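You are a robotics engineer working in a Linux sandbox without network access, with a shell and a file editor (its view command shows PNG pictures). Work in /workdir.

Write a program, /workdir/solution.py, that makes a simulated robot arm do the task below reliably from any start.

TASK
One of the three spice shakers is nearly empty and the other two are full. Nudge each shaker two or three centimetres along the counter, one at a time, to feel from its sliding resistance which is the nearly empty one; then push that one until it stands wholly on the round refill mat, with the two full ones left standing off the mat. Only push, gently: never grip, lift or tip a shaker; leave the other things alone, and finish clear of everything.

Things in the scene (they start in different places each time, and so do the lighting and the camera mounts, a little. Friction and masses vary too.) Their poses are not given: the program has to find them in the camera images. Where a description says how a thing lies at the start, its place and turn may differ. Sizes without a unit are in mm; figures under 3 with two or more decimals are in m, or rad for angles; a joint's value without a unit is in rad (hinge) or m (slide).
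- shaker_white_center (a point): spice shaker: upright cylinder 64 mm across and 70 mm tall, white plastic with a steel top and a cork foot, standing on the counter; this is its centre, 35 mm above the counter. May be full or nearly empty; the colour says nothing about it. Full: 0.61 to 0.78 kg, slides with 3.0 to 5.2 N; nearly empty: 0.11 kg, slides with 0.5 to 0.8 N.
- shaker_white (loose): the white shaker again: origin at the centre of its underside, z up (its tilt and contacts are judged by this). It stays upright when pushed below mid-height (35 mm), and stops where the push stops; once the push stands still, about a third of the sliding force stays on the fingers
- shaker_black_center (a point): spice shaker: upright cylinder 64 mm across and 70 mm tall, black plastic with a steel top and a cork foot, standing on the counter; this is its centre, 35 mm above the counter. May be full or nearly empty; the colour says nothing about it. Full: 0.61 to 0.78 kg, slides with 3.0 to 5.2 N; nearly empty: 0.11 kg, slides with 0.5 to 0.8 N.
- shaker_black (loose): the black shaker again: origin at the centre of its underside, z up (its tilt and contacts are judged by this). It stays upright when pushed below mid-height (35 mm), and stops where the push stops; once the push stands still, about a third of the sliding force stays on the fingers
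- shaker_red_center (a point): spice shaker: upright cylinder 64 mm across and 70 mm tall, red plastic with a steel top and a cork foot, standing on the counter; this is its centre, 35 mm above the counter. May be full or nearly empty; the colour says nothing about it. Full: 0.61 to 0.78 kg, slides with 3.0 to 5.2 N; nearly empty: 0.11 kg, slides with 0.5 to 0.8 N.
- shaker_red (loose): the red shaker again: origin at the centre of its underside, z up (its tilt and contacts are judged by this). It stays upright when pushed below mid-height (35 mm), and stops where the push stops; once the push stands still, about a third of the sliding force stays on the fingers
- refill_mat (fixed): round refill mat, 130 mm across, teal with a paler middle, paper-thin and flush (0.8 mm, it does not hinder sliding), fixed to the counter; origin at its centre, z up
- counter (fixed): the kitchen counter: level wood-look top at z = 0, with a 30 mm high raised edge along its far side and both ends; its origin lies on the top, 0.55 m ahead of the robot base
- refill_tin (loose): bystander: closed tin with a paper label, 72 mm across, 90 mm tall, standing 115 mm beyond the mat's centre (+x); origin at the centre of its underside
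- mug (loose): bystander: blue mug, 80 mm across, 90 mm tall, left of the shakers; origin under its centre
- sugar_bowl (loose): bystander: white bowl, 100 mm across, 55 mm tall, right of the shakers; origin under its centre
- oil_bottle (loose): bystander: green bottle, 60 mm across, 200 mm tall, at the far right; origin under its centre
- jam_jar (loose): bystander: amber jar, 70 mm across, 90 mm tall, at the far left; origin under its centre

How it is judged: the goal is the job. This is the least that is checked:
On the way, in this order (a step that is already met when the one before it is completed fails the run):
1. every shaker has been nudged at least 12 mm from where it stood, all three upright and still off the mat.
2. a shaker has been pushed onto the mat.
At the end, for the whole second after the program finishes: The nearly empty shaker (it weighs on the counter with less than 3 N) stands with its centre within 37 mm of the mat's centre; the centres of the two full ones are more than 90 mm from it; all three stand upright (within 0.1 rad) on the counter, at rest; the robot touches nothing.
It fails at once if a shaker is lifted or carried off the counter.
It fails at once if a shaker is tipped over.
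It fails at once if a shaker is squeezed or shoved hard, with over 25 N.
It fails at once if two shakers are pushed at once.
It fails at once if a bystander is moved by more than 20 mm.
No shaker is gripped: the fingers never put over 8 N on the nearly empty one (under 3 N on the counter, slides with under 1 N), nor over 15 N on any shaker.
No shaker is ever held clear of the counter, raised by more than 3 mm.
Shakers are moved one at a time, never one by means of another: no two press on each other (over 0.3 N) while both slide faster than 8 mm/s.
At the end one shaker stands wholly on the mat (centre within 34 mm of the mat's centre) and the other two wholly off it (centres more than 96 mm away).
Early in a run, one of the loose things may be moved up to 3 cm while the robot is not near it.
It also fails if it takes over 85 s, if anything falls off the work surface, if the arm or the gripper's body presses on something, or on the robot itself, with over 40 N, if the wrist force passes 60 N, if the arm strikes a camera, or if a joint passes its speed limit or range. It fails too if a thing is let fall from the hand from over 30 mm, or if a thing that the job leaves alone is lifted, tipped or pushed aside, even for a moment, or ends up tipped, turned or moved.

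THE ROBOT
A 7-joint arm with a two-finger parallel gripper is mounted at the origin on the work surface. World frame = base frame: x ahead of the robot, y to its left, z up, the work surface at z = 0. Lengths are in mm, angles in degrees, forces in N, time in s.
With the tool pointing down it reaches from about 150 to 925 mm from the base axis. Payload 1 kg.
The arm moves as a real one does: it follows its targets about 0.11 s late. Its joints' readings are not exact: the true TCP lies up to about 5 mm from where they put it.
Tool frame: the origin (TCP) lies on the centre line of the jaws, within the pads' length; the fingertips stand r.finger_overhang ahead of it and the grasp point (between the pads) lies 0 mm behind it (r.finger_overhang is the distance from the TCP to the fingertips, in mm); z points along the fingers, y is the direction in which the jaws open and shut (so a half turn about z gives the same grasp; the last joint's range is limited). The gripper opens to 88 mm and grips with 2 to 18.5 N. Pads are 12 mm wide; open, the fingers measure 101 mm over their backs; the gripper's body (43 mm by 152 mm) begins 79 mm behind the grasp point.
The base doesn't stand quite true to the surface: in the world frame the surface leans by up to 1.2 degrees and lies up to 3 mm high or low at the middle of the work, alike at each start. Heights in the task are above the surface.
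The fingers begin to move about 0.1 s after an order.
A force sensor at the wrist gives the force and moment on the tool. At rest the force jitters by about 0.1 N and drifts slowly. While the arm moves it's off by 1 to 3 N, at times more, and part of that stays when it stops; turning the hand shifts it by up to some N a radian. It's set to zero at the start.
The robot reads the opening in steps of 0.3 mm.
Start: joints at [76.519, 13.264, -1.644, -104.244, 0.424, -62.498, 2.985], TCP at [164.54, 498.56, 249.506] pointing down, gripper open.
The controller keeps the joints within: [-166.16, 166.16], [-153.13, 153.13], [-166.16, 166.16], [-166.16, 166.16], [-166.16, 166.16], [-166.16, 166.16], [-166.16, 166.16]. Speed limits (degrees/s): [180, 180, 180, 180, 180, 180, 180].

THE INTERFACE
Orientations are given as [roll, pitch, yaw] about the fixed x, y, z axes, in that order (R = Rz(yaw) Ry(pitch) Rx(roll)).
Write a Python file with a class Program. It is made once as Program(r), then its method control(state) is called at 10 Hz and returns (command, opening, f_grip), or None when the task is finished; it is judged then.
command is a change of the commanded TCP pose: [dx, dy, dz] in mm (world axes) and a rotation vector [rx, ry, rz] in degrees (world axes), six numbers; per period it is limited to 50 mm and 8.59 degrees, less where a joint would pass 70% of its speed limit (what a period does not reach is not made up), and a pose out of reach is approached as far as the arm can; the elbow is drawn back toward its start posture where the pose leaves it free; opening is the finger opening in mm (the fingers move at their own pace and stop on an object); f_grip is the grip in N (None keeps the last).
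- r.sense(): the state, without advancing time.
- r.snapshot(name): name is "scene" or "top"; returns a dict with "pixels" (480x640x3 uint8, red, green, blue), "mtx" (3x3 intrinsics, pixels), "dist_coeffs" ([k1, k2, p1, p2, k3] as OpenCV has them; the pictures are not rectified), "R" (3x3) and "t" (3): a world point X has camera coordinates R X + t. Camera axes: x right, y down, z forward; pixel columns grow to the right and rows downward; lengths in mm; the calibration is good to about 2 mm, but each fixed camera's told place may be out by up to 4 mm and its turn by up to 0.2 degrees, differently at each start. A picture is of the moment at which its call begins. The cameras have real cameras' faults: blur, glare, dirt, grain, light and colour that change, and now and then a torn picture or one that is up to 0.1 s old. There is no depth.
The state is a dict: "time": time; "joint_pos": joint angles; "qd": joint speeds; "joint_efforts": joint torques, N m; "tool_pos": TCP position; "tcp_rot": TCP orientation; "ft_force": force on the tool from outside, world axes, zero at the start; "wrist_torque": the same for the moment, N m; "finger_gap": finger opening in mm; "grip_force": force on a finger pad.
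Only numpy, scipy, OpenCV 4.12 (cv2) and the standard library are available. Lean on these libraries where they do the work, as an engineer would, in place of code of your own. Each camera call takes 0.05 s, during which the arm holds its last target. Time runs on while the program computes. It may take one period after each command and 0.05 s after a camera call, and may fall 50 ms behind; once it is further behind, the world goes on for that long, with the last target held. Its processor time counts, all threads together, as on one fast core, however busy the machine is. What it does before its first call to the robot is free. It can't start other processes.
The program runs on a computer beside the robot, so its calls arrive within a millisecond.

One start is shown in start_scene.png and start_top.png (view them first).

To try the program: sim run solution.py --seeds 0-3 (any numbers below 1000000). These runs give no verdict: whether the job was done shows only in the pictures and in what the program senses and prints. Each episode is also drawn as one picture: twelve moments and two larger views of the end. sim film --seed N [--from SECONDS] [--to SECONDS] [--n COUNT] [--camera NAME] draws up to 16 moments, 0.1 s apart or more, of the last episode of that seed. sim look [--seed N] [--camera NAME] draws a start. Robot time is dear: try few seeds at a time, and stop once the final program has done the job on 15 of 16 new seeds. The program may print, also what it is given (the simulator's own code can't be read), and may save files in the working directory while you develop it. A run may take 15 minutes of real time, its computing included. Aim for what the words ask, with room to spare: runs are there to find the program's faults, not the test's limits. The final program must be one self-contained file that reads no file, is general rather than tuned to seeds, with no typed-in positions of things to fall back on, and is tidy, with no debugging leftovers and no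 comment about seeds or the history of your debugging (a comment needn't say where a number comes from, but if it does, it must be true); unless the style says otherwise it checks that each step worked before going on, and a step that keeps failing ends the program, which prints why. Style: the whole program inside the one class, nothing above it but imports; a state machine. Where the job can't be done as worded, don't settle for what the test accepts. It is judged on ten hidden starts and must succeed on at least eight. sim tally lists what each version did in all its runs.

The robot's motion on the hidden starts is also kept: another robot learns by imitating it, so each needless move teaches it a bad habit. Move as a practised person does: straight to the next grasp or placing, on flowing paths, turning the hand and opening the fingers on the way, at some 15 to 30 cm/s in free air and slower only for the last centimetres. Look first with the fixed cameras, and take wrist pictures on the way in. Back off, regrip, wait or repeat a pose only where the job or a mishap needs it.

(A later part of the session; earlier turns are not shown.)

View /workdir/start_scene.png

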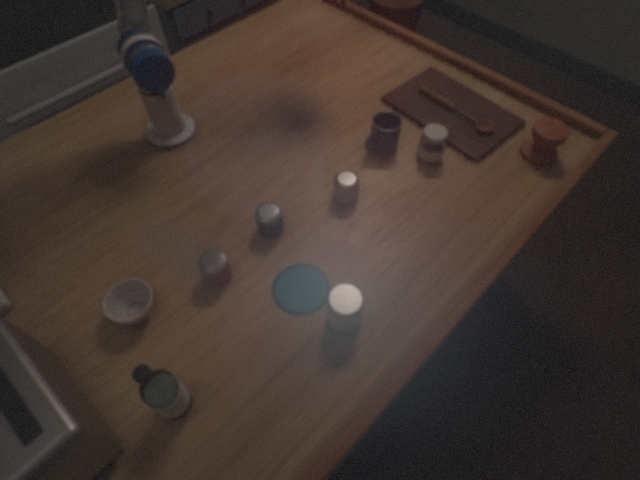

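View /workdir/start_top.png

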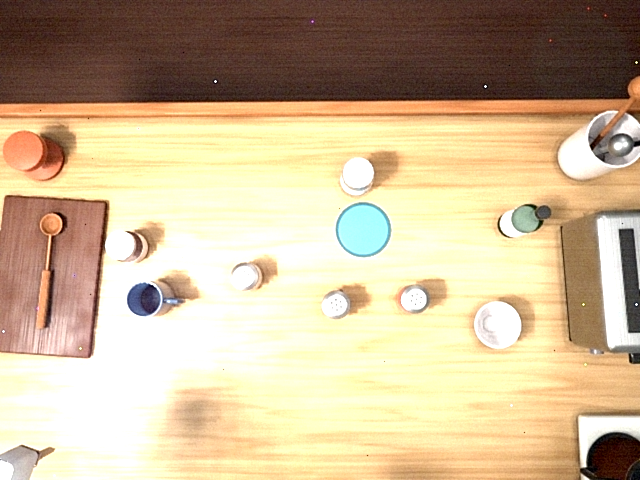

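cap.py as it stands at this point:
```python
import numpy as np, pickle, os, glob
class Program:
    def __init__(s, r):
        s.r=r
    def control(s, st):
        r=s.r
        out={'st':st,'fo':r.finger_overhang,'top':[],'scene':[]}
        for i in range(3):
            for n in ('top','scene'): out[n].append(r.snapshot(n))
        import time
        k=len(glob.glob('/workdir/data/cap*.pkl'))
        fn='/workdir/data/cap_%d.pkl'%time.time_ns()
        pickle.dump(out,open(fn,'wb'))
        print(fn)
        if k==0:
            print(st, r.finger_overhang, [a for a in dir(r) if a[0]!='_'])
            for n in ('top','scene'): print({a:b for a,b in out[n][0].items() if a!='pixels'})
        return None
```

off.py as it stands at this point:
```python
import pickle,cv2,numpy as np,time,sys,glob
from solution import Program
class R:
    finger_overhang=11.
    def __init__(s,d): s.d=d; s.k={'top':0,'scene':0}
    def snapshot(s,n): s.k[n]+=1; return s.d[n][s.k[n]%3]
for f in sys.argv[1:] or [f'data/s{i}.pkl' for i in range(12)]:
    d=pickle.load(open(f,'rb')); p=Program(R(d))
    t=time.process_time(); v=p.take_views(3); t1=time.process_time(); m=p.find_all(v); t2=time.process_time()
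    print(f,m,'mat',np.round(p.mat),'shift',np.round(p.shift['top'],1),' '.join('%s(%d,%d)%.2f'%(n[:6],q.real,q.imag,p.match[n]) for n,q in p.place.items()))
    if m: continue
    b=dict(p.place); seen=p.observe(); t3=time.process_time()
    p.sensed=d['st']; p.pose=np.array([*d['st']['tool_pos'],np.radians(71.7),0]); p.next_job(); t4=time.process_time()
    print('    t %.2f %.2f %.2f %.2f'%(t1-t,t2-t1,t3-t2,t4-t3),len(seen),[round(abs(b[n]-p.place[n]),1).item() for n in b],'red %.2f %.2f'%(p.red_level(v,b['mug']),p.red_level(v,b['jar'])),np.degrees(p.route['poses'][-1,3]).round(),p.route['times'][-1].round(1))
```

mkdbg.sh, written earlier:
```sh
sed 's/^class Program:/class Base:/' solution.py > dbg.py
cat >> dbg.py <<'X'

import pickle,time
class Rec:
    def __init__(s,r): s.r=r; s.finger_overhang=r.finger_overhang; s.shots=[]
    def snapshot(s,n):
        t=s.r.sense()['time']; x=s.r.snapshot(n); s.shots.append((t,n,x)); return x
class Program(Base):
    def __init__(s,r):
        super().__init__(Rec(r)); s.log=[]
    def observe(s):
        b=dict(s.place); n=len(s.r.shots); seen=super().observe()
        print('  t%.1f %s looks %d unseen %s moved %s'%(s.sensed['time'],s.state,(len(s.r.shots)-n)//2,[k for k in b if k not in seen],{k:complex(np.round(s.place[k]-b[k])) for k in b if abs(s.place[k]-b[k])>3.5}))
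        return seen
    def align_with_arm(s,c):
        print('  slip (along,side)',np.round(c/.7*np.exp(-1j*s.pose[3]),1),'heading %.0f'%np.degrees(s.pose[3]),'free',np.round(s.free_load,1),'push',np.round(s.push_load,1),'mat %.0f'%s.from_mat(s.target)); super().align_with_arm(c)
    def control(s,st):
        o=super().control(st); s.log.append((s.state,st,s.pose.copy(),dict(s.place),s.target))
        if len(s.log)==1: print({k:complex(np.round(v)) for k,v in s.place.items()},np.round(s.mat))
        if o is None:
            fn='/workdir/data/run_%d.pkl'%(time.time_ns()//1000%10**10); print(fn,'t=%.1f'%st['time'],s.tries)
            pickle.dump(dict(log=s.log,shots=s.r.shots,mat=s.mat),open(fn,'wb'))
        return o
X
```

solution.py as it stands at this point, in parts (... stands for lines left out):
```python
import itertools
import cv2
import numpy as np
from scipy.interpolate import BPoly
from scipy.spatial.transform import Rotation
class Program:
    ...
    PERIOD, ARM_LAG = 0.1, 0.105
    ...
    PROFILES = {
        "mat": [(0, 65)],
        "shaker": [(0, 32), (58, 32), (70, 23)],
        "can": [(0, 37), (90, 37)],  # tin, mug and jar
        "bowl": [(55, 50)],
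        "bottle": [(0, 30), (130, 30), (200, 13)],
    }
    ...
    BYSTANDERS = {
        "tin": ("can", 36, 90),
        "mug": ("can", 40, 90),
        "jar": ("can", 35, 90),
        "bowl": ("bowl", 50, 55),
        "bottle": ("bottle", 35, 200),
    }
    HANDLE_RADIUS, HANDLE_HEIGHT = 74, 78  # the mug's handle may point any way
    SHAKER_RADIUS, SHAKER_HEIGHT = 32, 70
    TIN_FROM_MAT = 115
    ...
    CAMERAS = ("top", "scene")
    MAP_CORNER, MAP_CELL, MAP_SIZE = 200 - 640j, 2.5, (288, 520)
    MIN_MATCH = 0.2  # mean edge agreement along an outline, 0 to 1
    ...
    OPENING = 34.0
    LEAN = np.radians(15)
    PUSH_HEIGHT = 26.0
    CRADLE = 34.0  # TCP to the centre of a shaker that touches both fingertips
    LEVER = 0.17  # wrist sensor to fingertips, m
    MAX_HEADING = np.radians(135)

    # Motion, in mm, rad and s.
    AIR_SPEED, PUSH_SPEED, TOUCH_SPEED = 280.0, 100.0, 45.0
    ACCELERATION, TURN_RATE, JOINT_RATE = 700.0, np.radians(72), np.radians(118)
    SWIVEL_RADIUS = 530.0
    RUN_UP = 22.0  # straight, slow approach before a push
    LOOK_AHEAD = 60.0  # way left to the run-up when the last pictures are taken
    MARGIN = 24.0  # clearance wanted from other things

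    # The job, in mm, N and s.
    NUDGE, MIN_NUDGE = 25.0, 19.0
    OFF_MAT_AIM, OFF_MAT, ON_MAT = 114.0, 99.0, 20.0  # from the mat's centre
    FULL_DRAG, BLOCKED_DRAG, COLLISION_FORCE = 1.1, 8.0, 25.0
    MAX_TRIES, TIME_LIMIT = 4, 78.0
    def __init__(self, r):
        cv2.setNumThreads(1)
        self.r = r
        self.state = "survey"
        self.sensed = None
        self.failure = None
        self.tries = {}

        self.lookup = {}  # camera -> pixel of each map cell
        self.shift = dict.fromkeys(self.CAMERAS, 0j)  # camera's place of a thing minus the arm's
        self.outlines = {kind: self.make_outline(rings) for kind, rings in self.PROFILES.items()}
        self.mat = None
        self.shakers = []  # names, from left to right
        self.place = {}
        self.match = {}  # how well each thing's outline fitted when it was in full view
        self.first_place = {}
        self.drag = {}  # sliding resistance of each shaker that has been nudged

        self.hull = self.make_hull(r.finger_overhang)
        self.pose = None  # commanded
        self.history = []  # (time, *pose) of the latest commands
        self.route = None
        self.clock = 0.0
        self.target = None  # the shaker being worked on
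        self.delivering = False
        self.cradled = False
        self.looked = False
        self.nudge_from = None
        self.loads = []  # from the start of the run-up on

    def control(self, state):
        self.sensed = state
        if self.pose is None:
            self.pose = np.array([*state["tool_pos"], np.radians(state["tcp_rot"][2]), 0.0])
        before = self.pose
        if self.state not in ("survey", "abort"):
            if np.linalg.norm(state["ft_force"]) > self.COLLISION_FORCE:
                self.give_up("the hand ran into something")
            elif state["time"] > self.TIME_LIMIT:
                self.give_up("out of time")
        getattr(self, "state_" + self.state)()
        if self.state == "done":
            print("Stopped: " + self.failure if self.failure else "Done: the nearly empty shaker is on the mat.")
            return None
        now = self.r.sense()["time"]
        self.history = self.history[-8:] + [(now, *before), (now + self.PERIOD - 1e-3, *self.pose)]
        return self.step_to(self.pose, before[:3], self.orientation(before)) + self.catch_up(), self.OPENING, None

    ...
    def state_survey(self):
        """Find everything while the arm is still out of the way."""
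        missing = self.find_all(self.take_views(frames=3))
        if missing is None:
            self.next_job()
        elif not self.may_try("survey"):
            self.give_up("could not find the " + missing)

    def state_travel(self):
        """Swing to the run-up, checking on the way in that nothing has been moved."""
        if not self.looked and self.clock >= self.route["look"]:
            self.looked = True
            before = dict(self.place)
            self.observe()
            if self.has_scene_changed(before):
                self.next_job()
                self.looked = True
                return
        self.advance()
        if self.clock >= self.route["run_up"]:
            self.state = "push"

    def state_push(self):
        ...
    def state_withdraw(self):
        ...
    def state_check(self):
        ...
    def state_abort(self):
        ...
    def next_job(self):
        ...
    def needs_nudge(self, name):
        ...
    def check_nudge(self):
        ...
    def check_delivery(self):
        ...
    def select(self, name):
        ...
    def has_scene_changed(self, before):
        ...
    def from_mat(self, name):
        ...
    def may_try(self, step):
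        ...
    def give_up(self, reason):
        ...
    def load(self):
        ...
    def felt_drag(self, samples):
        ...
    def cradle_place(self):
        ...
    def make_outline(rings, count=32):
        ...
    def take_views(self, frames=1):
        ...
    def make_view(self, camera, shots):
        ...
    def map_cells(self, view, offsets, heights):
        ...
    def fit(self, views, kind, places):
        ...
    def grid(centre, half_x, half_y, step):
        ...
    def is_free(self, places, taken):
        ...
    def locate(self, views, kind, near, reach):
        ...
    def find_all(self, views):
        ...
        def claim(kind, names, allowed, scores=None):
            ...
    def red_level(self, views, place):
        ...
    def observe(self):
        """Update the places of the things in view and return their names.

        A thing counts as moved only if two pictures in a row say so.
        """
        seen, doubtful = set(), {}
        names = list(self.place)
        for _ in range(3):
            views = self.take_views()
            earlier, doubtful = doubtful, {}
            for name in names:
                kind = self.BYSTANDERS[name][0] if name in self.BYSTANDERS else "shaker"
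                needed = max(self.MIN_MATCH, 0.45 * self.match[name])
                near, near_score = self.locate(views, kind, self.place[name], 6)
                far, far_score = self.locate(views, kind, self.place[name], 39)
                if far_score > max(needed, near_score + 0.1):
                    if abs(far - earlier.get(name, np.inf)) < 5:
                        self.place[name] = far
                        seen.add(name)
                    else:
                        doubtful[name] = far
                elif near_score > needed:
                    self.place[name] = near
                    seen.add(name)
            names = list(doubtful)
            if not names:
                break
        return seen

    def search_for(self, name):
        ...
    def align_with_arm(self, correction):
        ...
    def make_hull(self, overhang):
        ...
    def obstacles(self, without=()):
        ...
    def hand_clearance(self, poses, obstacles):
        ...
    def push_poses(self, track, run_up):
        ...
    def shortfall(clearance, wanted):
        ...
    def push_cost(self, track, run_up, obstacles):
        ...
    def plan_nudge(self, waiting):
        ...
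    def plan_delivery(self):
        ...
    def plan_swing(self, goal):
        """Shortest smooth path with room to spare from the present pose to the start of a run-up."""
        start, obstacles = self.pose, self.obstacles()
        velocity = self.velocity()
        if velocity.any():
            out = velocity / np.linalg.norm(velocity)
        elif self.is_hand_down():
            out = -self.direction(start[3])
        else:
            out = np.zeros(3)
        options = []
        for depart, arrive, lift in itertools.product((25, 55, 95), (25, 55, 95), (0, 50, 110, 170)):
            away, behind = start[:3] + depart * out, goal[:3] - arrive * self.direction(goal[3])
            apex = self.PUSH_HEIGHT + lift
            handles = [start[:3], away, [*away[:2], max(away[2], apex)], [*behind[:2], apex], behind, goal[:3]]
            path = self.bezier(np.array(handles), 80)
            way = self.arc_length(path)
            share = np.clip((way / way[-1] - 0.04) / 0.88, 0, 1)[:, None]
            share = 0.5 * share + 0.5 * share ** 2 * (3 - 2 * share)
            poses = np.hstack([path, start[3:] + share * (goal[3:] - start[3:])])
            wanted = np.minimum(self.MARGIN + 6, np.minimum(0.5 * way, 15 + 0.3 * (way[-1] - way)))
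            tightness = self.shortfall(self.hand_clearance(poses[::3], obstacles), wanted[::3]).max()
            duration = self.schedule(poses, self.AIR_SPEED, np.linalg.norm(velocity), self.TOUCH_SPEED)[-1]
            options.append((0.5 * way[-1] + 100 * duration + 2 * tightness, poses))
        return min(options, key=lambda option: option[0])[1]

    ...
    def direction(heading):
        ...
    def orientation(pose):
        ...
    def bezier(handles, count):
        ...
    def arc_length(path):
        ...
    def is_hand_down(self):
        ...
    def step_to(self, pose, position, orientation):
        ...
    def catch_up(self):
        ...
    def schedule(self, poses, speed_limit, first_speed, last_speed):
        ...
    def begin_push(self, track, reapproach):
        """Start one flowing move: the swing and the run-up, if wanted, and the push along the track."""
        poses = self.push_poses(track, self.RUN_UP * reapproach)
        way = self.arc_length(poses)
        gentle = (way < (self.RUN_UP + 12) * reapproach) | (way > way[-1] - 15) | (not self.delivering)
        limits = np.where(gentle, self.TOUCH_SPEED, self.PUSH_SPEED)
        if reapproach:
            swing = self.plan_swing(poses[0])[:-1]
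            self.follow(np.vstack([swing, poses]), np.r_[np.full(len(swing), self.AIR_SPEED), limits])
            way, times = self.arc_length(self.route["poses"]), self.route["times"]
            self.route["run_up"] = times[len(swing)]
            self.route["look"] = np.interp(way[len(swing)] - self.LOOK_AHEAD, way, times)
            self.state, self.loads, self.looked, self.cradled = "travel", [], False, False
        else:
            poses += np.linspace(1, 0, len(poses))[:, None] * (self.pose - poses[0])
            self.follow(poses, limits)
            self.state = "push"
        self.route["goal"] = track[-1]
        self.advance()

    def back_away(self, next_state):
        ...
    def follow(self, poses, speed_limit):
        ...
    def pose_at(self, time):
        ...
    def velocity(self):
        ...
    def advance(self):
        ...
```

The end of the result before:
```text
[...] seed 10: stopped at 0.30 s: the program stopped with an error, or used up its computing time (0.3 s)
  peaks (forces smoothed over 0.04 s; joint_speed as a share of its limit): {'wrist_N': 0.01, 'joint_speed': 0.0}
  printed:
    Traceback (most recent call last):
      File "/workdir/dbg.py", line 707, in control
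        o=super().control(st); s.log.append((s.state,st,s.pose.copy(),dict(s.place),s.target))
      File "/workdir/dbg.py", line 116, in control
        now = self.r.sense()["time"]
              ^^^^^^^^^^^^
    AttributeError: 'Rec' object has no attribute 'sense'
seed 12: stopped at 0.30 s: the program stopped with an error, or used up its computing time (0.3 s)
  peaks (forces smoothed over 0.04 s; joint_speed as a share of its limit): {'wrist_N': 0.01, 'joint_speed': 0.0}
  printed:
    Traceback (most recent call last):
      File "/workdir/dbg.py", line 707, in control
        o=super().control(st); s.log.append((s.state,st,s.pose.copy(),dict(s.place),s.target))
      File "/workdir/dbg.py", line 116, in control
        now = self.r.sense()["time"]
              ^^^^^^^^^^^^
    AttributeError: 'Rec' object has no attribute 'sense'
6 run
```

```bash
cd /workdir; python3 - <<'E'
s=open('solution.py').read()
def rep(a,b):
    global s
    assert s.count(a)==1,a
    s=s.replace(a,b)
rep('''        now = self.r.sense()["time"]
        self.history = self.history[-8:] + [(now, *before), (now + self.PERIOD - 1e-3, *self.pose)]
''','')
rep('''        before = self.pose
''','''        before, now = self.pose, state["time"]
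        earlier = self.history[-1][1:] if self.history else before
        self.history = self.history[-6:] + [(now - self.PERIOD + 1e-3, *earlier), (now, *before)]
''')
rep('''elif state["time"] > self.TIME_LIMIT''','''elif now > self.TIME_LIMIT''')
rep("# (time, *pose) of the latest commands","# (time, *pose): the course of the commanded pose")
open('solution.py','w').write(s)
E
wc -l solution.py; sh mkdbg.sh; sim run dbg.py --seeds 1,8 && sim run dbg.py --seeds 6,7,10,12
```

```text
690 solution.py
seed 1: ran (15.43 s, 0.13 s of it while the program computed)
  peaks (forces smoothed over 0.04 s; joint_speed as a share of its limit): {'wrist_N': 3.25, 'joint_speed': 0.66}
  printed:
    {'tin': (771+61j), 'bowl': (456-438j), 'mug': (488+378j), 'jar': (675+437j), 'left shaker': (448+220j), 'middle shaker': (449+65j), 'right shaker': (456-158j), 'bottle': (610-374j)} (656+65j)
      t3.6 check looks 1 unseen [] moved {'left shaker': (-3+4j)}
      slip (along,side) (2.7-3.7j) heading -5 err [-0.6  0.6 -0.1] 0.2 loads 0.0 0.0 -0.0 0.0 -0.0 0.0 1.4 1.7 1.6 1.5 1.6 1.5 mat 243
    left shaker: nudged 22 mm against 1.5 N
      slip (along,side) (-1.3-0.8j) heading -5 err [-0.6  1.6 -0.2] 0.2 loads -0.1 0.0 0.1 0.0 0.0 0.1 2.1 2.0 2.1 2.2 2.0 1.9 mat 181
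    middle shaker: nudged 26 mm against 2.1 N
      slip (along,side) (-2.4-0.1j) heading 45 err [-0.1  0.5  0.3] -0.0 loads -0.0 0.0 0.1 0.1 0.0 0.7 0.4 0.4 0.3 0.4 0.4 0.3 mat 272
    right shaker: nudged 28 mm against 0.4 N
    right shaker: pushed to 3 mm from the mat's centre
    Done: the nearly empty shaker is on the mat.
    /workdir/data/run_8608104728.pkl t=14.0 {}
seed 8: ran (17.95 s, 0.15 s of it while the program computed)
  peaks (forces smoothed over 0.04 s; joint_speed as a share of its limit): {'wrist_N': 2.69, 'joint_speed': 0.68}
  printed:
    {'tin': (737+83j), 'bowl': (463-377j), 'mug': (524+395j), 'jar': (637+368j), 'left shaker': (456+214j), 'middle shaker': (436-66j), 'right shaker': (398-237j), 'bottle': (671-394j)} (623+89j)
      t2.0 travel looks 1 unseen [] moved {'mug': (4-2j), 'jar': (-8+4j)}
      t3.6 check looks 1 unseen [] moved {'left shaker': (4-3j)}
      slip (along,side) (-4.8+3j) heading -5 err [-0.7  0.4 -0.1] 0.2 loads 0.0 -0.0 0.0 -0.0 -0.1 -0.0 -0.1 1.7 1.6 1.6 1.6 1.4 mat 183
    left shaker: nudged 29 mm against 1.6 N
      t6.0 travel looks 1 unseen [] moved {'jar': (9+1j), 'left shaker': (-5+4j), 'right shaker': (4-1j)}
      t7.7 check looks 1 unseen [] moved {'middle shaker': (2+5j), 'right shaker': (-4+1j)}
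      slip (along,side) (-4.6+0.1j) heading 65 err [-0.5  1.1 -0.4] -0.3 loads -0.1 0.0 0.0 0.1 0.0 2.4 1.8 1.9 1.9 1.9 1.9 1.7 mat 216
    middle shaker: nudged 30 mm against 1.9 N
      t9.3 travel looks 1 unseen [] moved {'right shaker': (6-2j)}
      slip (along,side) (-1.7+1j) heading 45 err [ 0.3  1.  -0.4] -0.2 loads -0.0 0.0 0.1 0.1 0.1 0.3 0.4 0.3 0.3 0.3 0.3 0.2 mat 368
    right shaker: nudged 28 mm against 0.3 N
      t16.6 check looks 1 unseen [] moved {'jar': (-4-3j), 'right shaker': (-5-1j)}
    right shaker: pushed to 5 mm from the mat's centre
    Done: the nearly empty shaker is on the mat.
    /workdir/data/run_8610344996.pkl t=16.6 {}
seed 1 drawn, picture: /workdir/pics/film_30_1.png
seed 8 drawn, picture: /workdir/pics/film_30_8.png
2 run
seed 6: ran (16.84 s, 0.14 s of it while the program computed)
  peaks (forces smoothed over 0.04 s; joint_speed as a share of its limit): {'wrist_N': 3.93, 'joint_speed': 0.46}
  printed:
    {'tin': (808-25j), 'bowl': (446-378j), 'mug': (490+339j), 'jar': (632+391j), 'left shaker': (486+141j), 'middle shaker': (446-8j), 'right shaker': (437-252j), 'bottle': (589-444j)} (693-25j)
      t3.9 check looks 1 unseen [] moved {'left shaker': 5j}
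      slip (along,side) (-0.1-4.2j) heading -5 err [-0.5  1.1 -0.1] 0.1 loads -0.0 0.0 0.0 -0.0 0.1 2.4 2.2 2.0 2.0 2.0 2.1 1.9 mat 249
    left shaker: nudged 25 mm against 2.0 N
      slip (along,side) (-2.1+0.6j) heading -5 err [-0.5  1.5 -0. ] 0.1 loads 0.0 0.1 -0.1 0.0 0.0 0.7 0.3 0.3 0.4 0.3 0.3 0.3 mat 221
    middle shaker: nudged 26 mm against 0.3 N
      slip (along,side) (-2.8+0.3j) heading -5 err [ 0.2  1.3 -0.1] 0.1 loads 0.0 0.0 -0.0 0.0 0.0 2.0 2.1 1.9 2.0 2.0 1.8 1.6 mat 324
    right shaker: nudged 28 mm against 1.9 N
    middle shaker: pushed to 3 mm from the mat's centre
    Done: the nearly empty shaker is on the mat.
    /workdir/data/run_8650445986.pkl t=15.4 {}
seed 7: ran (16.84 s, 0.14 s of it while the program computed)
  peaks (forces smoothed over 0.04 s; joint_speed as a share of its limit): {'wrist_N': 3.23, 'joint_speed': 0.5}
  printed:
    {'tin': (788+81j), 'bowl': (482-370j), 'mug': (491+339j), 'jar': (600+380j), 'left shaker': (490+154j), 'middle shaker': (472-48j), 'right shaker': (517-225j), 'bottle': (649-380j)} (671+75j)
      t3.8 check looks 1 unseen [] moved {'left shaker': (-2+7j)}
      slip (along,side) (1.4-5.8j) heading -5 err [-0.6  0.9  0. ] 0.1 loads 0.0 0.0 -0.0 0.1 0.1 0.0 0.4 0.3 0.3 0.4 0.4 0.4 mat 179
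    left shaker: nudged 24 mm against 0.4 N
      slip (along,side) (-2.6+0.5j) heading -5 err [-0.3  2.3 -0.1] 0.2 loads -0.2 0.0 0.0 -0.0 0.0 2.1 1.8 1.9 2.0 2.0 1.7 mat 211
    middle shaker: nudged 27 mm against 1.9 N
      slip (along,side) (-0.5-0.1j) heading -5 err [-0.5  1.4 -0.1] 0.1 loads 0.0 -0.0 0.1 -0.0 0.0 0.0 2.3 2.2 2.0 2.0 2.0 1.7 mat 327
    right shaker: nudged 25 mm against 2.0 N
      t15.4 check looks 1 unseen [] moved {'left shaker': (-4+2j)}
    left shaker: pushed to 4 mm from the mat's centre
    Done: the nearly empty shaker is on the mat.
    /workdir/data/run_8647804230.pkl t=15.4 {}
seed 10: ran (15.53 s, 0.13 s of it while the program computed)
  peaks (forces smoothed over 0.04 s; joint_speed as a share of its limit): {'wrist_N': 3.2, 'joint_speed': 0.59}
  printed:
    {'tin': (802-50j), 'bowl': (454-387j), 'mug': (431+356j), 'jar': (592+393j), 'left shaker': (457+204j), 'middle shaker': (449-8j), 'right shaker': (414-206j), 'bottle': (630-406j)} (686-55j)
      t3.7 check looks 1 unseen [] moved {'left shaker': (4+6j)}
      slip (along,side) (-5.6-4.1j) heading 15 err [-0.6  0.6  0. ] 0.0 loads 0.0 0.1 -0.1 -0.0 -0.1 2.0 1.9 1.8 1.8 1.7 1.8 1.6 mat 338
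    left shaker: nudged 31 mm against 1.8 N
      t6.4 check looks 1 unseen [] moved {'middle shaker': (1+4j)}
      slip (along,side) (-1.1-2.5j) heading -5 err [-0.6  1.4 -0.1] 0.0 loads 0.1 0.0 -0.0 0.0 0.1 0.0 2.0 1.9 1.8 1.8 2.0 1.7 mat 216
    middle shaker: nudged 26 mm against 1.8 N
      t9.7 check looks 1 unseen [] moved {'jar': (2-3j)}
      slip (along,side) (-3-0.3j) heading 25 err [-0.4  0.7  0. ] -0.0 loads -0.1 0.0 0.0 -0.1 0.1 0.3 0.3 0.3 0.3 0.3 0.2 0.2 mat 284
    right shaker: nudged 28 mm against 0.2 N
    right shaker: pushed to 3 mm from the mat's centre
    Done: the nearly empty shaker is on the mat.
    /workdir/data/run_8648172347.pkl t=14.1 {}
seed 12: ran (17.13 s, 0.13 s of it while the program computed)
  peaks (forces smoothed over 0.04 s; joint_speed as a share of its limit): {'wrist_N': 3.87, 'joint_speed': 0.57}
  printed:
    {'tin': (808+84j), 'bowl': (446-393j), 'mug': (528+368j), 'jar': (670+428j), 'left shaker': (535+160j), 'middle shaker': (443-59j), 'right shaker': (427-224j), 'bottle': (606-441j)} (694+82j)
      t3.9 check looks 1 unseen [] moved {'left shaker': 5j}
      slip (along,side) (-0.3-3.6j) heading -5 err [-0.6  1.7 -0.1] 0.1 loads 0.0 -0.1 0.1 -0.1 0.1 1.1 2.2 2.0 1.9 2.3 2.3 1.9 mat 157
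    left shaker: nudged 25 mm against 2.1 N
      t6.9 check looks 1 unseen [] moved {'middle shaker': (3+2j)}
      slip (along,side) (-3.3-1.6j) heading -5 err [-0.5  1.  -0.1] 0.0 loads -0.2 0.0 0.0 0.0 -0.0 1.8 1.9 1.8 1.9 1.9 1.9 1.7 mat 264
    middle shaker: nudged 28 mm against 1.9 N
      slip (along,side) (-1.2-0.3j) heading 35 err [-0.1  0.6  0.1] 0.1 loads -0.1 0.0 0.0 0.0 -0.0 -0.0 0.3 0.3 0.4 0.3 0.4 0.3 mat 380
    right shaker: nudged 26 mm against 0.4 N
    right shaker: pushed to 3 mm from the mat's centre
    Done: the nearly empty shaker is on the mat.
    /workdir/data/run_8649867573.pkl t=15.7 {}
seed 6 drawn, picture: /workdir/pics/film_34_6.png
seed 7 drawn, picture: /workdir/pics/film_34_7.png
seed 10 drawn, picture: /workdir/pics/film_34_10.png
seed 12 drawn, picture: /workdir/pics/film_34_12.png
4 run
```

```bash
cd /workdir; python3 - <<'E'
s=open('solution.py').read()
def rep(a,b):
    global s
    assert s.count(a)==1,a
    s=s.replace(a,b)
rep('''        if not self.looked and self.clock >= self.route["look"]:
            self.looked = True
''','''        if self.clock >= self.route["look"]:
            self.route["look"] = np.inf
''')
rep('''                self.next_job()
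                self.looked = True
                return
''','''                self.next_job()
                # What has just been moved may not have come to rest yet.
                if self.state == "travel":
                    self.route["look"] = self.route["run_up"] - self.PERIOD if self.may_try("approach") else np.inf
                return
''')
rep("        self.looked = False\n","")
rep('''self.state, self.loads, self.looked, self.cradled = "travel", [], False, False''','''self.state, self.loads, self.cradled = "travel", [], False''')
rep('''        for depart, arrive, lift in itertools.product((25, 55, 95), (25, 55, 95), (0, 50, 110, 170)):''','''        reaches = (10, 25, 55) if velocity.any() else (25, 55, 95)
        for depart, arrive, lift in itertools.product(reaches, reaches, (0, 50, 110, 170)):''')
rep("LOOK_AHEAD = 60.0","LOOK_AHEAD = 70.0")
rep("        for _ in range(3):\n            views","        for _ in range(5):\n            views")
open('solution.py','w').write(s)
E
cat > mock.py <<'E'
import numpy as np,sys,io,contextlib,warnings
warnings.simplefilter('error')
from solution import Program
class R: finger_overhang=11.
def layout(g):
    U=lambda a,b,c,d:complex(g.uniform(a,b),g.uniform(c,d))
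    while True:
        mat=U(590,700,-70,105)
        P={'tin':mat+115,'mug':U(425,535,330,415),'jar':U(590,680,365,440),'bowl':U(415,505,-440,-340),'bottle':U(585,690,-460,-370),
           'left shaker':U(395,560,115,290),'middle shaker':U(395,560,-75,95),'right shaker':U(395,560,-265,-120)}
        S=[v for k,v in P.items() if 'shaker' in k]
        if min(abs(s-mat) for s in S)>99 and min(abs(S[0]-S[1]),abs(S[2]-S[1]))>105 and abs(S[0]-P['mug'])>118 and abs(S[2]-P['bowl'])>110: return mat,P
class M(Program):
    def take_views(s,frames=1): return None
    def find_all(s,v):
        s.mat=s.tmat; s.place=dict(s.T); s.shakers=[k for k in s.T if 'shaker' in k]; s.first_place={k:s.T[k] for k in s.shakers}
    def observe(s): s.place=dict(s.T); return set(s.T)
    def load(s): return s.force
    def catch_up(s): return 0
    def align_with_arm(s,c): pass
def run(seed,trace=None):
    g=np.random.default_rng(seed); p=M(R()); p.tmat,p.T=layout(g); p.force=0; T=p.T
    light=g.choice(['left shaker','middle shaker','right shaker']); pos=np.array([164.5,498.5,249.5]); t=0
    hmin=smin=99; vmax=amax=rmax=0; last=np.zeros(3); hmax=0
    while True:
        if seed%2 and abs(t-1)<.01:
            for _ in range(20):
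                k=g.choice(['left shaker','left shaker','middle shaker','right shaker','mug']); q=T[k]+30*np.exp(1j*g.uniform(0,7))
                if abs(q-p.tmat)>97 and all(abs(q-v)>(112 if 'mug' in (k,n) else 95) for n,v in T.items() if n!=k): T[k]=q; break
        o=p.control(dict(time=t,tool_pos=pos,tcp_rot=[180,0,71.7],ft_force=[0,0,0]))
        if o is None: break
        c=o[0]; assert np.isfinite(c).all(); pos=pos+c[:3]; t+=.1; p.force=0
        vmax=max(vmax,np.linalg.norm(c[:3])*10); amax=max(amax,np.linalg.norm(c[:3]-last)*100); last=c[:3]; rmax=max(rmax,np.linalg.norm(c[3:])); hmax=max(hmax,abs(np.degrees(p.pose[3])))
        u=np.exp(1j*p.pose[3]); cr=complex(*pos[:2])+34*u
        if p.state in('push','check','withdraw') and pos[2]<27:
            d=(cr-T[p.target])/u
            if d.real>0 and abs(d)<16: T[p.target]=cr; p.force=.3 if p.target==light else 2
        keep=p.place; p.place=T
        near=abs(cr-T[p.target])<35 and pos[2]<80 or p.state=='withdraw'
        prev=[k for k in p.shakers if abs(cr-T[k])<35 and abs(((cr-T[k])/u).imag)<8]
        ob=p.obstacles(without=prev); h=p.hand_clearance(p.pose,ob)
        if h<hmin: hmin=h; hw=(p.state,p.target,round(t,1),int(np.argmin([p.hand_clearance(p.pose,[a[i:i+1] for a in ob]) for i in range(len(ob[0]))])))
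        ob=p.obstacles(without=[p.target]); 
        if p.force: smin=min(smin,(abs(ob[0]-T[p.target])-ob[1]).min()-32)
        p.place=keep
        if trace is not None: trace.append((p.state,dict(time=t,tool_pos=pos,qd=np.zeros(7),joint_pos=np.zeros(7)),p.pose.copy(),dict(T),p.target))
    return dict(seed=seed,t=round(t,1),fail=p.failure,tries=p.tries,hand=round(float(hmin)),hw=hw,shk=round(float(smin)),off=round(min(abs(T[k]-p.tmat) for k in p.shakers if k!=light)),a=round(amax),r=round(rmax,1),h=round(hmax)),p
def q(seed):
    with contextlib.redirect_stdout(io.StringIO()): return run(seed)[0]
if __name__=='__main__':
    from multiprocessing import Pool
    res=Pool(4).map(q,range(400))
    for r in res:
        if r['fail'] or r['hand']<10 or r['shk']<10 or r['t']>20 or r['a']>1900 or set(r['tries'])-{'approach'}: print(r)
    for k in ('t','hand','shk','off','a','r','h'): print(k,np.percentile([r[k] for r in res],[0,2,10,50,90,100]))
E
OMP_NUM_THREADS=1 OPENBLAS_NUM_THREADS=1 python3 mock.py
```

```bash
cd /workdir; sim run cap.py --seeds 20-47 > cap.log; python3 - <<'E'
import re,os
for sd,f in re.findall(r'seed (\d+): ran.*?(/workdir/data/cap_\d+.pkl)',open('/workdir/cap.log').read(),re.S): os.rename(f,f'/workdir/data/s{sd}.pkl')
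E
python3 off.py $(for i in $(seq 20 47); do echo data/s$i.pkl; done) | grep -v '^  '
```

```text
{'seed': 11, 't': 15.4, 'fail': None, 'tries': {'approach': 1}, 'hand': 7, 'hw': ('push', 'left shaker', 11.8, 1), 'shk': 25, 'off': 116, 'a': 919, 'r': np.float64(7.2), 'h': 75}
{'seed': 16, 't': 15.6, 'fail': None, 'tries': {}, 'hand': 7, 'hw': ('push', 'left shaker', 10.9, 1), 'shk': 17, 'off': 149, 'a': 906, 'r': np.float64(7.2), 'h': 72}
{'seed': 30, 't': 16.3, 'fail': None, 'tries': {}, 'hand': 7, 'hw': ('push', 'left shaker', 11.9, 1), 'shk': 35, 'off': 215, 'a': 908, 'r': np.float64(7.2), 'h': 85}
{'seed': 42, 't': 16.7, 'fail': None, 'tries': {}, 'hand': 7, 'hw': ('push', 'left shaker', 12.1, 1), 'shk': 19, 'off': 159, 'a': 914, 'r': np.float64(7.2), 'h': 72}
{'seed': 56, 't': 18.5, 'fail': None, 'tries': {}, 'hand': 7, 'hw': ('push', 'left shaker', 13.8, 1), 'shk': 34, 'off': 140, 'a': 906, 'r': np.float64(7.2), 'h': 135}
{'seed': 59, 't': 16.7, 'fail': None, 'tries': {'approach': 1}, 'hand': 2, 'hw': ('push', 'left shaker', 12.6, 5), 'shk': 8, 'off': 226, 'a': 950, 'r': np.float64(7.2), 'h': 128}
{'seed': 65, 't': 15.1, 'fail': None, 'tries': {'approach': 1}, 'hand': 1, 'hw': ('travel', 'left shaker', 2.2, 7), 'shk': 47, 'off': 216, 'a': 1978, 'r': np.float64(7.2), 'h': 75}
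{'seed': 69, 't': 17.3, 'fail': None, 'tries': {'approach': 1}, 'hand': 7, 'hw': ('push', 'left shaker', 12.9, 1), 'shk': 18, 'off': 115, 'a': 1521, 'r': np.float64(7.2), 'h': 125}
{'seed': 79, 't': 16.9, 'fail': None, 'tries': {'approach': 1}, 'hand': 7, 'hw': ('push', 'left shaker', 12.4, 1), 'shk': 27, 'off': 231, 'a': 1008, 'r': np.float64(7.2), 'h': 72}
{'seed': 93, 't': 15.3, 'fail': None, 'tries': {'approach': 1}, 'hand': 15, 'hw': ('travel', 'right shaker', 6.3, 7), 'shk': 41, 'off': 130, 'a': 1902, 'r': np.float64(6.5), 'h': 72}
{'seed': 101, 't': 12.5, 'fail': None, 'tries': {'approach': 1}, 'hand': 15, 'hw': ('travel', 'middle shaker', 3.7, 6), 'shk': 21, 'off': 207, 'a': 2062, 'r': np.float64(7.2), 'h': 72}
{'seed': 107, 't': 14.4, 'fail': None, 'tries': {'approach': 1}, 'hand': 13, 'hw': ('travel', 'middle shaker', 3.7, 6), 'shk': 24, 'off': 180, 'a': 2017, 'r': np.float64(6.7), 'h': 72}
{'seed': 113, 't': 16.3, 'fail': None, 'tries': {'approach': 1}, 'hand': 7, 'hw': ('push', 'left shaker', 11.2, 1), 'shk': 33, 'off': 131, 'a': 926, 'r': np.float64(7.2), 'h': 130}
{'seed': 131, 't': 16.6, 'fail': None, 'tries': {'approach': 1}, 'hand': 7, 'hw': ('push', 'left shaker', 11.1, 1), 'shk': 38, 'off': 183, 'a': 912, 'r': np.float64(7.2), 'h': 81}
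{'seed': 132, 't': 16.6, 'fail': None, 'tries': {}, 'hand': 2, 'hw': ('travel', 'left shaker', 11.7, 6), 'shk': 22, 'off': 153, 'a': 935, 'r': np.float64(6.1), 'h': 113}
{'seed': 137, 't': 16.9, 'fail': None, 'tries': {'approach': 1}, 'hand': 3, 'hw': ('travel', 'left shaker', 9.2, 8), 'shk': 33, 'off': 138, 'a': 944, 'r': np.float64(6.6), 'h': 111}
{'seed': 143, 't': 14.5, 'fail': None, 'tries': {'approach': 1}, 'hand': 7, 'hw': ('push', 'left shaker', 10.6, 1), 'shk': 25, 'off': 171, 'a': 916, 'r': np.float64(6.6), 'h': 72}
{'seed': 144, 't': 16.7, 'fail': None, 'tries': {}, 'hand': 7, 'hw': ('push', 'left shaker', 11.2, 1), 'shk': 25, 'off': 220, 'a': 919, 'r': np.float64(6.3), 'h': 72}
{'seed': 157, 't': 13.2, 'fail': None, 'tries': {'approach': 1}, 'hand': 7, 'hw': ('travel', 'left shaker', 1.4, 5), 'shk': 32, 'off': 240, 'a': 906, 'r': np.float64(7.2), 'h': 72}
{'seed': 158, 't': 15.4, 'fail': None, 'tries': {}, 'hand': 2, 'hw': ('push', 'right shaker', 10.6, 4), 'shk': 32, 'off': 202, 'a': 906, 'r': np.float64(6.2), 'h': 125}
{'seed': 165, 't': 16.5, 'fail': None, 'tries': {'approach': 1}, 'hand': 7, 'hw': ('push', 'left shaker', 11.8, 1), 'shk': 15, 'off': 115, 'a': 906, 'r': np.float64(7.2), 'h': 81}
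{'seed': 168, 't': 17.9, 'fail': None, 'tries': {}, 'hand': 7, 'hw': ('push', 'left shaker', 12.4, 1), 'shk': 37, 'off': 194, 'a': 940, 'r': np.float64(6.4), 'h': 124}
{'seed': 171, 't': 14.8, 'fail': None, 'tries': {'approach': 1}, 'hand': 7, 'hw': ('push', 'left shaker', 10.5, 1), 'shk': 21, 'off': 167, 'a': 906, 'r': np.float64(7.2), 'h': 75}
{'seed': 191, 't': 16.5, 'fail': None, 'tries': {'approach': 1}, 'hand': 7, 'hw': ('push', 'left shaker', 12.2, 1), 'shk': 12, 'off': 179, 'a': 1788, 'r': np.float64(7.2), 'h': 113}
{'seed': 199, 't': 18.0, 'fail': None, 'tries': {'approach': 1}, 'hand': 10, 'hw': ('travel', 'left shaker', 12.9, 2), 'shk': 47, 'off': 223, 'a': 1956, 'r': np.float64(7.2), 'h': 115}
{'seed': 201, 't': 16.2, 'fail': None, 'tries': {'approach': 1}, 'hand': 7, 'hw': ('push', 'left shaker', 11.3, 1), 'shk': 28, 'off': 273, 'a': 943, 'r': np.float64(7.2), 'h': 72}
{'seed': 203, 't': 19.9, 'fail': None, 'tries': {'approach': 1}, 'hand': 23, 'hw': ('travel', 'middle shaker', 6.4, 6), 'shk': 25, 'off': 156, 'a': 2651, 'r': np.float64(7.2), 'h': 95}
{'seed': 221, 't': 13.6, 'fail': None, 'tries': {'approach': 1}, 'hand': 12, 'hw': ('push', 'left shaker', 3.2, 5), 'shk': 6, 'off': 215, 'a': 1812, 'r': np.float64(7.2), 'h': 72}
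{'seed': 230, 't': 17.7, 'fail': None, 'tries': {}, 'hand': 7, 'hw': ('push', 'left shaker', 12.1, 1), 'shk': 20, 'off': 225, 'a': 918, 'r': np.float64(7.2), 'h': 72}
{'seed': 234, 't': 17.4, 'fail': None, 'tries': {}, 'hand': 7, 'hw': ('push', 'left shaker', 13.1, 1), 'shk': 26, 'off': 230, 'a': 946, 'r': np.float64(7.2), 'h': 99}
{'seed': 256, 't': 15.3, 'fail': None, 'tries': {}, 'hand': 7, 'hw': ('push', 'left shaker', 11.9, 1), 'shk': 20, 'off': 174, 'a': 907, 'r': np.float64(7.2), 'h': 72}
{'seed': 260, 't': 15.2, 'fail': None, 'tries': {}, 'hand': 7, 'hw': ('push', 'left shaker', 11.7, 1), 'shk': 20, 'off': 152, 'a': 942, 'r': np.float64(7.2), 'h': 72}
{'seed': 263, 't': 17.5, 'fail': None, 'tries': {'approach': 1}, 'hand': 14, 'hw': ('travel', 'middle shaker', 7.1, 6), 'shk': 47, 'off': 187, 'a': 2826, 'r': np.float64(7.2), 'h': 115}
{'seed': 282, 't': 16.9, 'fail': None, 'tries': {}, 'hand': 7, 'hw': ('push', 'left shaker', 11.6, 1), 'shk': 32, 'off': 216, 'a': 906, 'r': np.float64(6.0), 'h': 87}
{'seed': 289, 't': 17.2, 'fail': None, 'tries': {'approach': 1}, 'hand': 7, 'hw': ('push', 'left shaker', 12.1, 1), 'shk': 18, 'off': 128, 'a': 926, 'r': np.float64(7.2), 'h': 72}
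{'seed': 306, 't': 16.6, 'fail': None, 'tries': {}, 'hand': 7, 'hw': ('push', 'left shaker', 11.4, 1), 'shk': 17, 'off': 115, 'a': 906, 'r': np.float64(7.2), 'h': 81}
{'seed': 307, 't': 15.8, 'fail': None, 'tries': {'approach': 1}, 'hand': 3, 'hw': ('travel', 'left shaker', 11.6, 5), 'shk': 37, 'off': 195, 'a': 945, 'r': np.float64(6.2), 'h': 104}
{'seed': 309, 't': 18.8, 'fail': None, 'tries': {'approach': 1}, 'hand': 11, 'hw': ('travel', 'left shaker', 12.9, 5), 'shk': 32, 'off': 131, 'a': 2174, 'r': np.float64(7.2), 'h': 105}
{'seed': 316, 't': 17.2, 'fail': None, 'tries': {}, 'hand': 7, 'hw': ('push', 'left shaker', 12.2, 1), 'shk': 13, 'off': 173, 'a': 949, 'r': np.float64(6.3), 'h': 108}
{'seed': 317, 't': 15.5, 'fail': None, 'tries': {'approach': 1}, 'hand': 24, 'hw': ('travel', 'left shaker', 2.0, 6), 'shk': 24, 'off': 246, 'a': 2070, 'r': np.float64(7.2), 'h': 72}
{'seed': 319, 't': 14.9, 'fail': None, 'tries': {'approach': 1}, 'hand': 9, 'hw': ('travel', 'left shaker', 11.2, 5), 'shk': 47, 'off': 195, 'a': 1683, 'r': np.float64(7.0), 'h': 72}
{'seed': 323, 't': 15.7, 'fail': None, 'tries': {'approach': 1}, 'hand': 8, 'hw': ('push', 'left shaker', 12.7, 1), 'shk': 42, 'off': 158, 'a': 949, 'r': np.float64(7.2), 'h': 129}
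{'seed': 329, 't': 15.7, 'fail': None, 'tries': {'approach': 1}, 'hand': 9, 'hw': ('travel', 'left shaker', 8.9, 8), 'shk': 47, 'off': 134, 'a': 913, 'r': np.float64(5.6), 'h': 72}
{'seed': 356, 't': 17.5, 'fail': None, 'tries': {}, 'hand': 7, 'hw': ('push', 'left shaker', 13.1, 1), 'shk': 33, 'off': 114, 'a': 942, 'r': np.float64(7.2), 'h': 108}
{'seed': 363, 't': 15.0, 'fail': None, 'tries': {'approach': 1}, 'hand': 7, 'hw': ('push', 'left shaker', 11.5, 1), 'shk': 18, 'off': 178, 'a': 906, 'r': np.float64(6.0), 'h': 72}
{'seed': 392, 't': 16.8, 'fail': None, 'tries': {}, 'hand': 7, 'hw': ('push', 'left shaker', 12.8, 1), 'shk': 25, 'off': 206, 'a': 947, 'r': np.float64(7.2), 'h': 128}
{'seed': 395, 't': 16.7, 'fail': None, 'tries': {'approach': 1}, 'hand': 23, 'hw': ('travel', 'left shaker', 3.6, 6), 'shk': 23, 'off': 118, 'a': 2750, 'r': np.float64(7.2), 'h': 135}
t [11.2  12.1  12.8  14.45 16.7  19.9 ]
hand [ 1.  7. 11. 18. 27. 33.]
shk [ 6.  14.  21.  41.5 47.  47. ]
off [111.  113.  116.  182.  250.1 324. ]
a [ 906.   906.   906.   908.  1466.1 2826. ]
r [3.6  4.2  5.6  7.05 7.2  7.3 ]
h [ 72.  72.  72.  72. 115. 135.]
Exception ignored in: <function Pool.__del__ at 0x7f27ac64a7a0>
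Traceback (most recent call last):
ResourceWarning: unclosed running multiprocessing pool <multiprocessing.pool.Pool state=RUN pool_size=4>
```

```text
data/s20.pkl None mat (628+17j) shift (-0.8+0.8j) tin(740,19)0.51 bowl(444,-394)0.65 mug(453,387)0.63 jar(654,396)0.47 left s(445,188)0.59 middle(513,-44)0.58 right (541,-250)0.50 bottle(666,-426)0.35
data/s21.pkl mug and the jar mat (620+29j) shift (2.6+1.9j) tin(736,21)0.42 bowl(478,-355)0.58 mug(422,391)0.62 jar(494,416)0.13
data/s22.pkl None mat (635-124j) shift (1.9-1.1j) tin(749,-117)0.54 bowl(449,-374)0.69 mug(427,388)0.64 jar(661,376)0.45 left s(394,223)0.62 middle(441,13)0.57 right (466,-198)0.41 bottle(676,-381)0.41
data/s23.pkl None mat (684+50j) shift (1.5+0j) tin(798,38)0.59 bowl(461,-371)0.57 mug(496,398)0.63 jar(605,432)0.51 left s(447,232)0.65 middle(468,-28)0.65 right (439,-154)0.59 bottle(660,-360)0.40
data/s24.pkl None mat (646-63j) shift (-1.1+3.8j) tin(759,-77)0.53 bowl(461,-362)0.73 mug(416,346)0.61 jar(577,397)0.47 left s(507,179)0.54 middle(518,-67)0.51 right (475,-249)0.61 bottle(652,-415)0.47
data/s25.pkl mug and the jar mat (594-89j) shift (-1.9+3j) tin(709,-80)0.38 bowl(477,-409)0.59 mug(467,337)0.68 jar(409,523)0.16
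data/s26.pkl None mat (644-27j) shift (-2.2-0.8j) tin(758,-27)0.54 bowl(427,-381)0.73 mug(429,351)0.68 jar(629,433)0.52 left s(444,216)0.62 middle(486,55)0.70 right (497,-125)0.63 bottle(633,-433)0.36
data/s27.pkl None mat (667-20j) shift -1.1j tin(783,-21)0.56 bowl(529,-436)0.78 mug(469,364)0.75 jar(580,393)0.48 left s(451,254)0.66 middle(497,55)0.66 right (512,-181)0.62 bottle(663,-359)0.44
data/s28.pkl None mat (628+118j) shift (-1.5+0.8j) tin(741,133)0.54 bowl(477,-372)0.75 mug(530,383)0.64 jar(626,425)0.51 left s(483,242)0.56 middle(528,-70)0.51 right (437,-156)0.58 bottle(658,-373)0.41
data/s29.pkl None mat (603-41j) shift (-2.2+2.2j) tin(719,-47)0.41 bowl(472,-416)0.67 mug(452,347)0.61 jar(626,369)0.37 left s(442,201)0.41 middle(491,30)0.51 right (510,-196)0.57 bottle(678,-380)0.44
data/s30.pkl None mat (683-32j) shift (-3-0.4j) tin(796,-31)0.59 bowl(517,-398)0.81 mug(490,411)0.73 jar(633,428)0.54 left s(472,264)0.64 middle(478,46)0.60 right (499,-125)0.65 bottle(650,-435)0.41
data/s31.pkl None mat (705-110j) shift (4.9+0.8j) tin(819,-115)0.58 bowl(454,-438)0.67 mug(507,403)0.73 jar(633,440)0.54 left s(440,216)0.50 middle(455,10)0.59 right (512,-244)0.63 bottle(687,-387)0.42
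data/s32.pkl None mat (595-18j) shift (1.1+3.8j) tin(708,-32)0.59 bowl(485,-360)0.73 mug(503,391)0.57 jar(654,401)0.46 left s(422,248)0.43 middle(426,64)0.54 right (384,-180)0.59 bottle(620,-419)0.33
data/s33.pkl None mat (603+22j) shift (0.4+1.9j) tin(719,10)0.56 bowl(475,-375)0.74 mug(484,374)0.67 jar(623,400)0.48 left s(451,142)0.55 middle(429,-60)0.66 right (405,-281)0.63 bottle(670,-442)0.40
data/s34.pkl None mat (587+90j) shift (1.9-0.8j) tin(702,85)0.46 bowl(445,-384)0.65 mug(465,379)0.68 jar(651,411)0.44 left s(521,232)0.48 middle(543,-59)0.59 right (531,-262)0.55 bottle(640,-400)0.35
data/s35.pkl None mat (670-56j) shift 3.4j tin(786,-69)0.57 bowl(477,-422)0.57 mug(480,394)0.71 jar(605,386)0.45 left s(464,261)0.61 middle(461,27)0.65 right (405,-156)0.59 bottle(608,-426)0.39
data/s36.pkl None mat (659-11j) shift (-1.5-1.9j) tin(775,-13)0.50 bowl(475,-376)0.75 mug(468,328)0.75 jar(624,378)0.45 left s(447,195)0.66 middle(507,36)0.65 right (515,-191)0.58 bottle(622,-398)0.46
data/s37.pkl None mat (692+48j) shift (0.4+0.8j) tin(805,51)0.45 bowl(482,-369)0.63 mug(513,340)0.60 jar(684,441)0.32 left s(496,184)0.51 middle(483,-13)0.47 right (469,-234)0.55 bottle(591,-409)0.42
data/s38.pkl mug and the jar mat (626-75j) shift (2.6+4.5j) tin(743,-72)0.41 bowl(436,-355)0.58 mug(489,408)0.68 jar(566,418)0.19
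data/s39.pkl None mat (640+23j) shift (-2.2-0.8j) tin(755,27)0.48 bowl(442,-443)0.65 mug(504,359)0.67 jar(649,436)0.45 left s(547,205)0.51 middle(476,-7)0.63 right (492,-162)0.40 bottle(580,-435)0.39
data/s40.pkl None mat (612+94j) shift (-1.1-4.1j) tin(725,111)0.55 bowl(485,-415)0.68 mug(483,372)0.55 jar(601,420)0.47 left s(461,245)0.58 middle(524,-55)0.60 right (410,-147)0.51 bottle(646,-470)0.40
data/s41.pkl None mat (616+58j) shift (-2.6+0j) tin(731,58)0.42 bowl(472,-339)0.78 mug(481,393)0.69 jar(653,395)0.47 left s(485,229)0.60 middle(508,19)0.52 right (561,-199)0.61 bottle(630,-378)0.45
data/s42.pkl None mat (633-42j) shift (0.4+0.8j) tin(749,-41)0.56 bowl(454,-418)0.72 mug(461,348)0.72 jar(608,352)0.47 left s(490,163)0.54 middle(462,56)0.64 right (476,-194)0.61 bottle(622,-405)0.42
data/s43.pkl None mat (672-108j) shift 0j tin(788,-97)0.54 bowl(452,-379)0.68 mug(460,387)0.56 jar(616,399)0.36 left s(412,243)0.48 middle(475,4)0.60 right (503,-115)0.59 bottle(650,-407)0.39
data/s44.pkl None mat (650-82j) shift (0.4+1.1j) tin(762,-95)0.46 bowl(472,-350)0.69 mug(448,359)0.54 jar(653,428)0.36 left s(531,228)0.49 middle(517,47)0.49 right (426,-145)0.59 bottle(672,-408)0.42
data/s45.pkl None mat (638+13j) shift (4.9-1.5j) tin(754,7)0.53 bowl(451,-440)0.66 mug(426,396)0.66 jar(626,426)0.46 left s(446,174)0.61 middle(420,-33)0.66 right (389,-208)0.55 bottle(636,-422)0.39
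data/s46.pkl mug and the jar mat (682-131j) shift 0j tin(796,-129)0.37 bowl(478,-425)0.63 mug(482,387)0.40 jar(403,376)0.14
data/s47.pkl None mat (703+26j) shift (-1.1+6.4j) tin(822,10)0.46 bowl(512,-395)0.67 mug(457,339)0.45 jar(591,429)0.43 left s(480,190)0.40 middle(468,31)0.50 right (405,-242)0.41 bottle(640,-425)0.28
```

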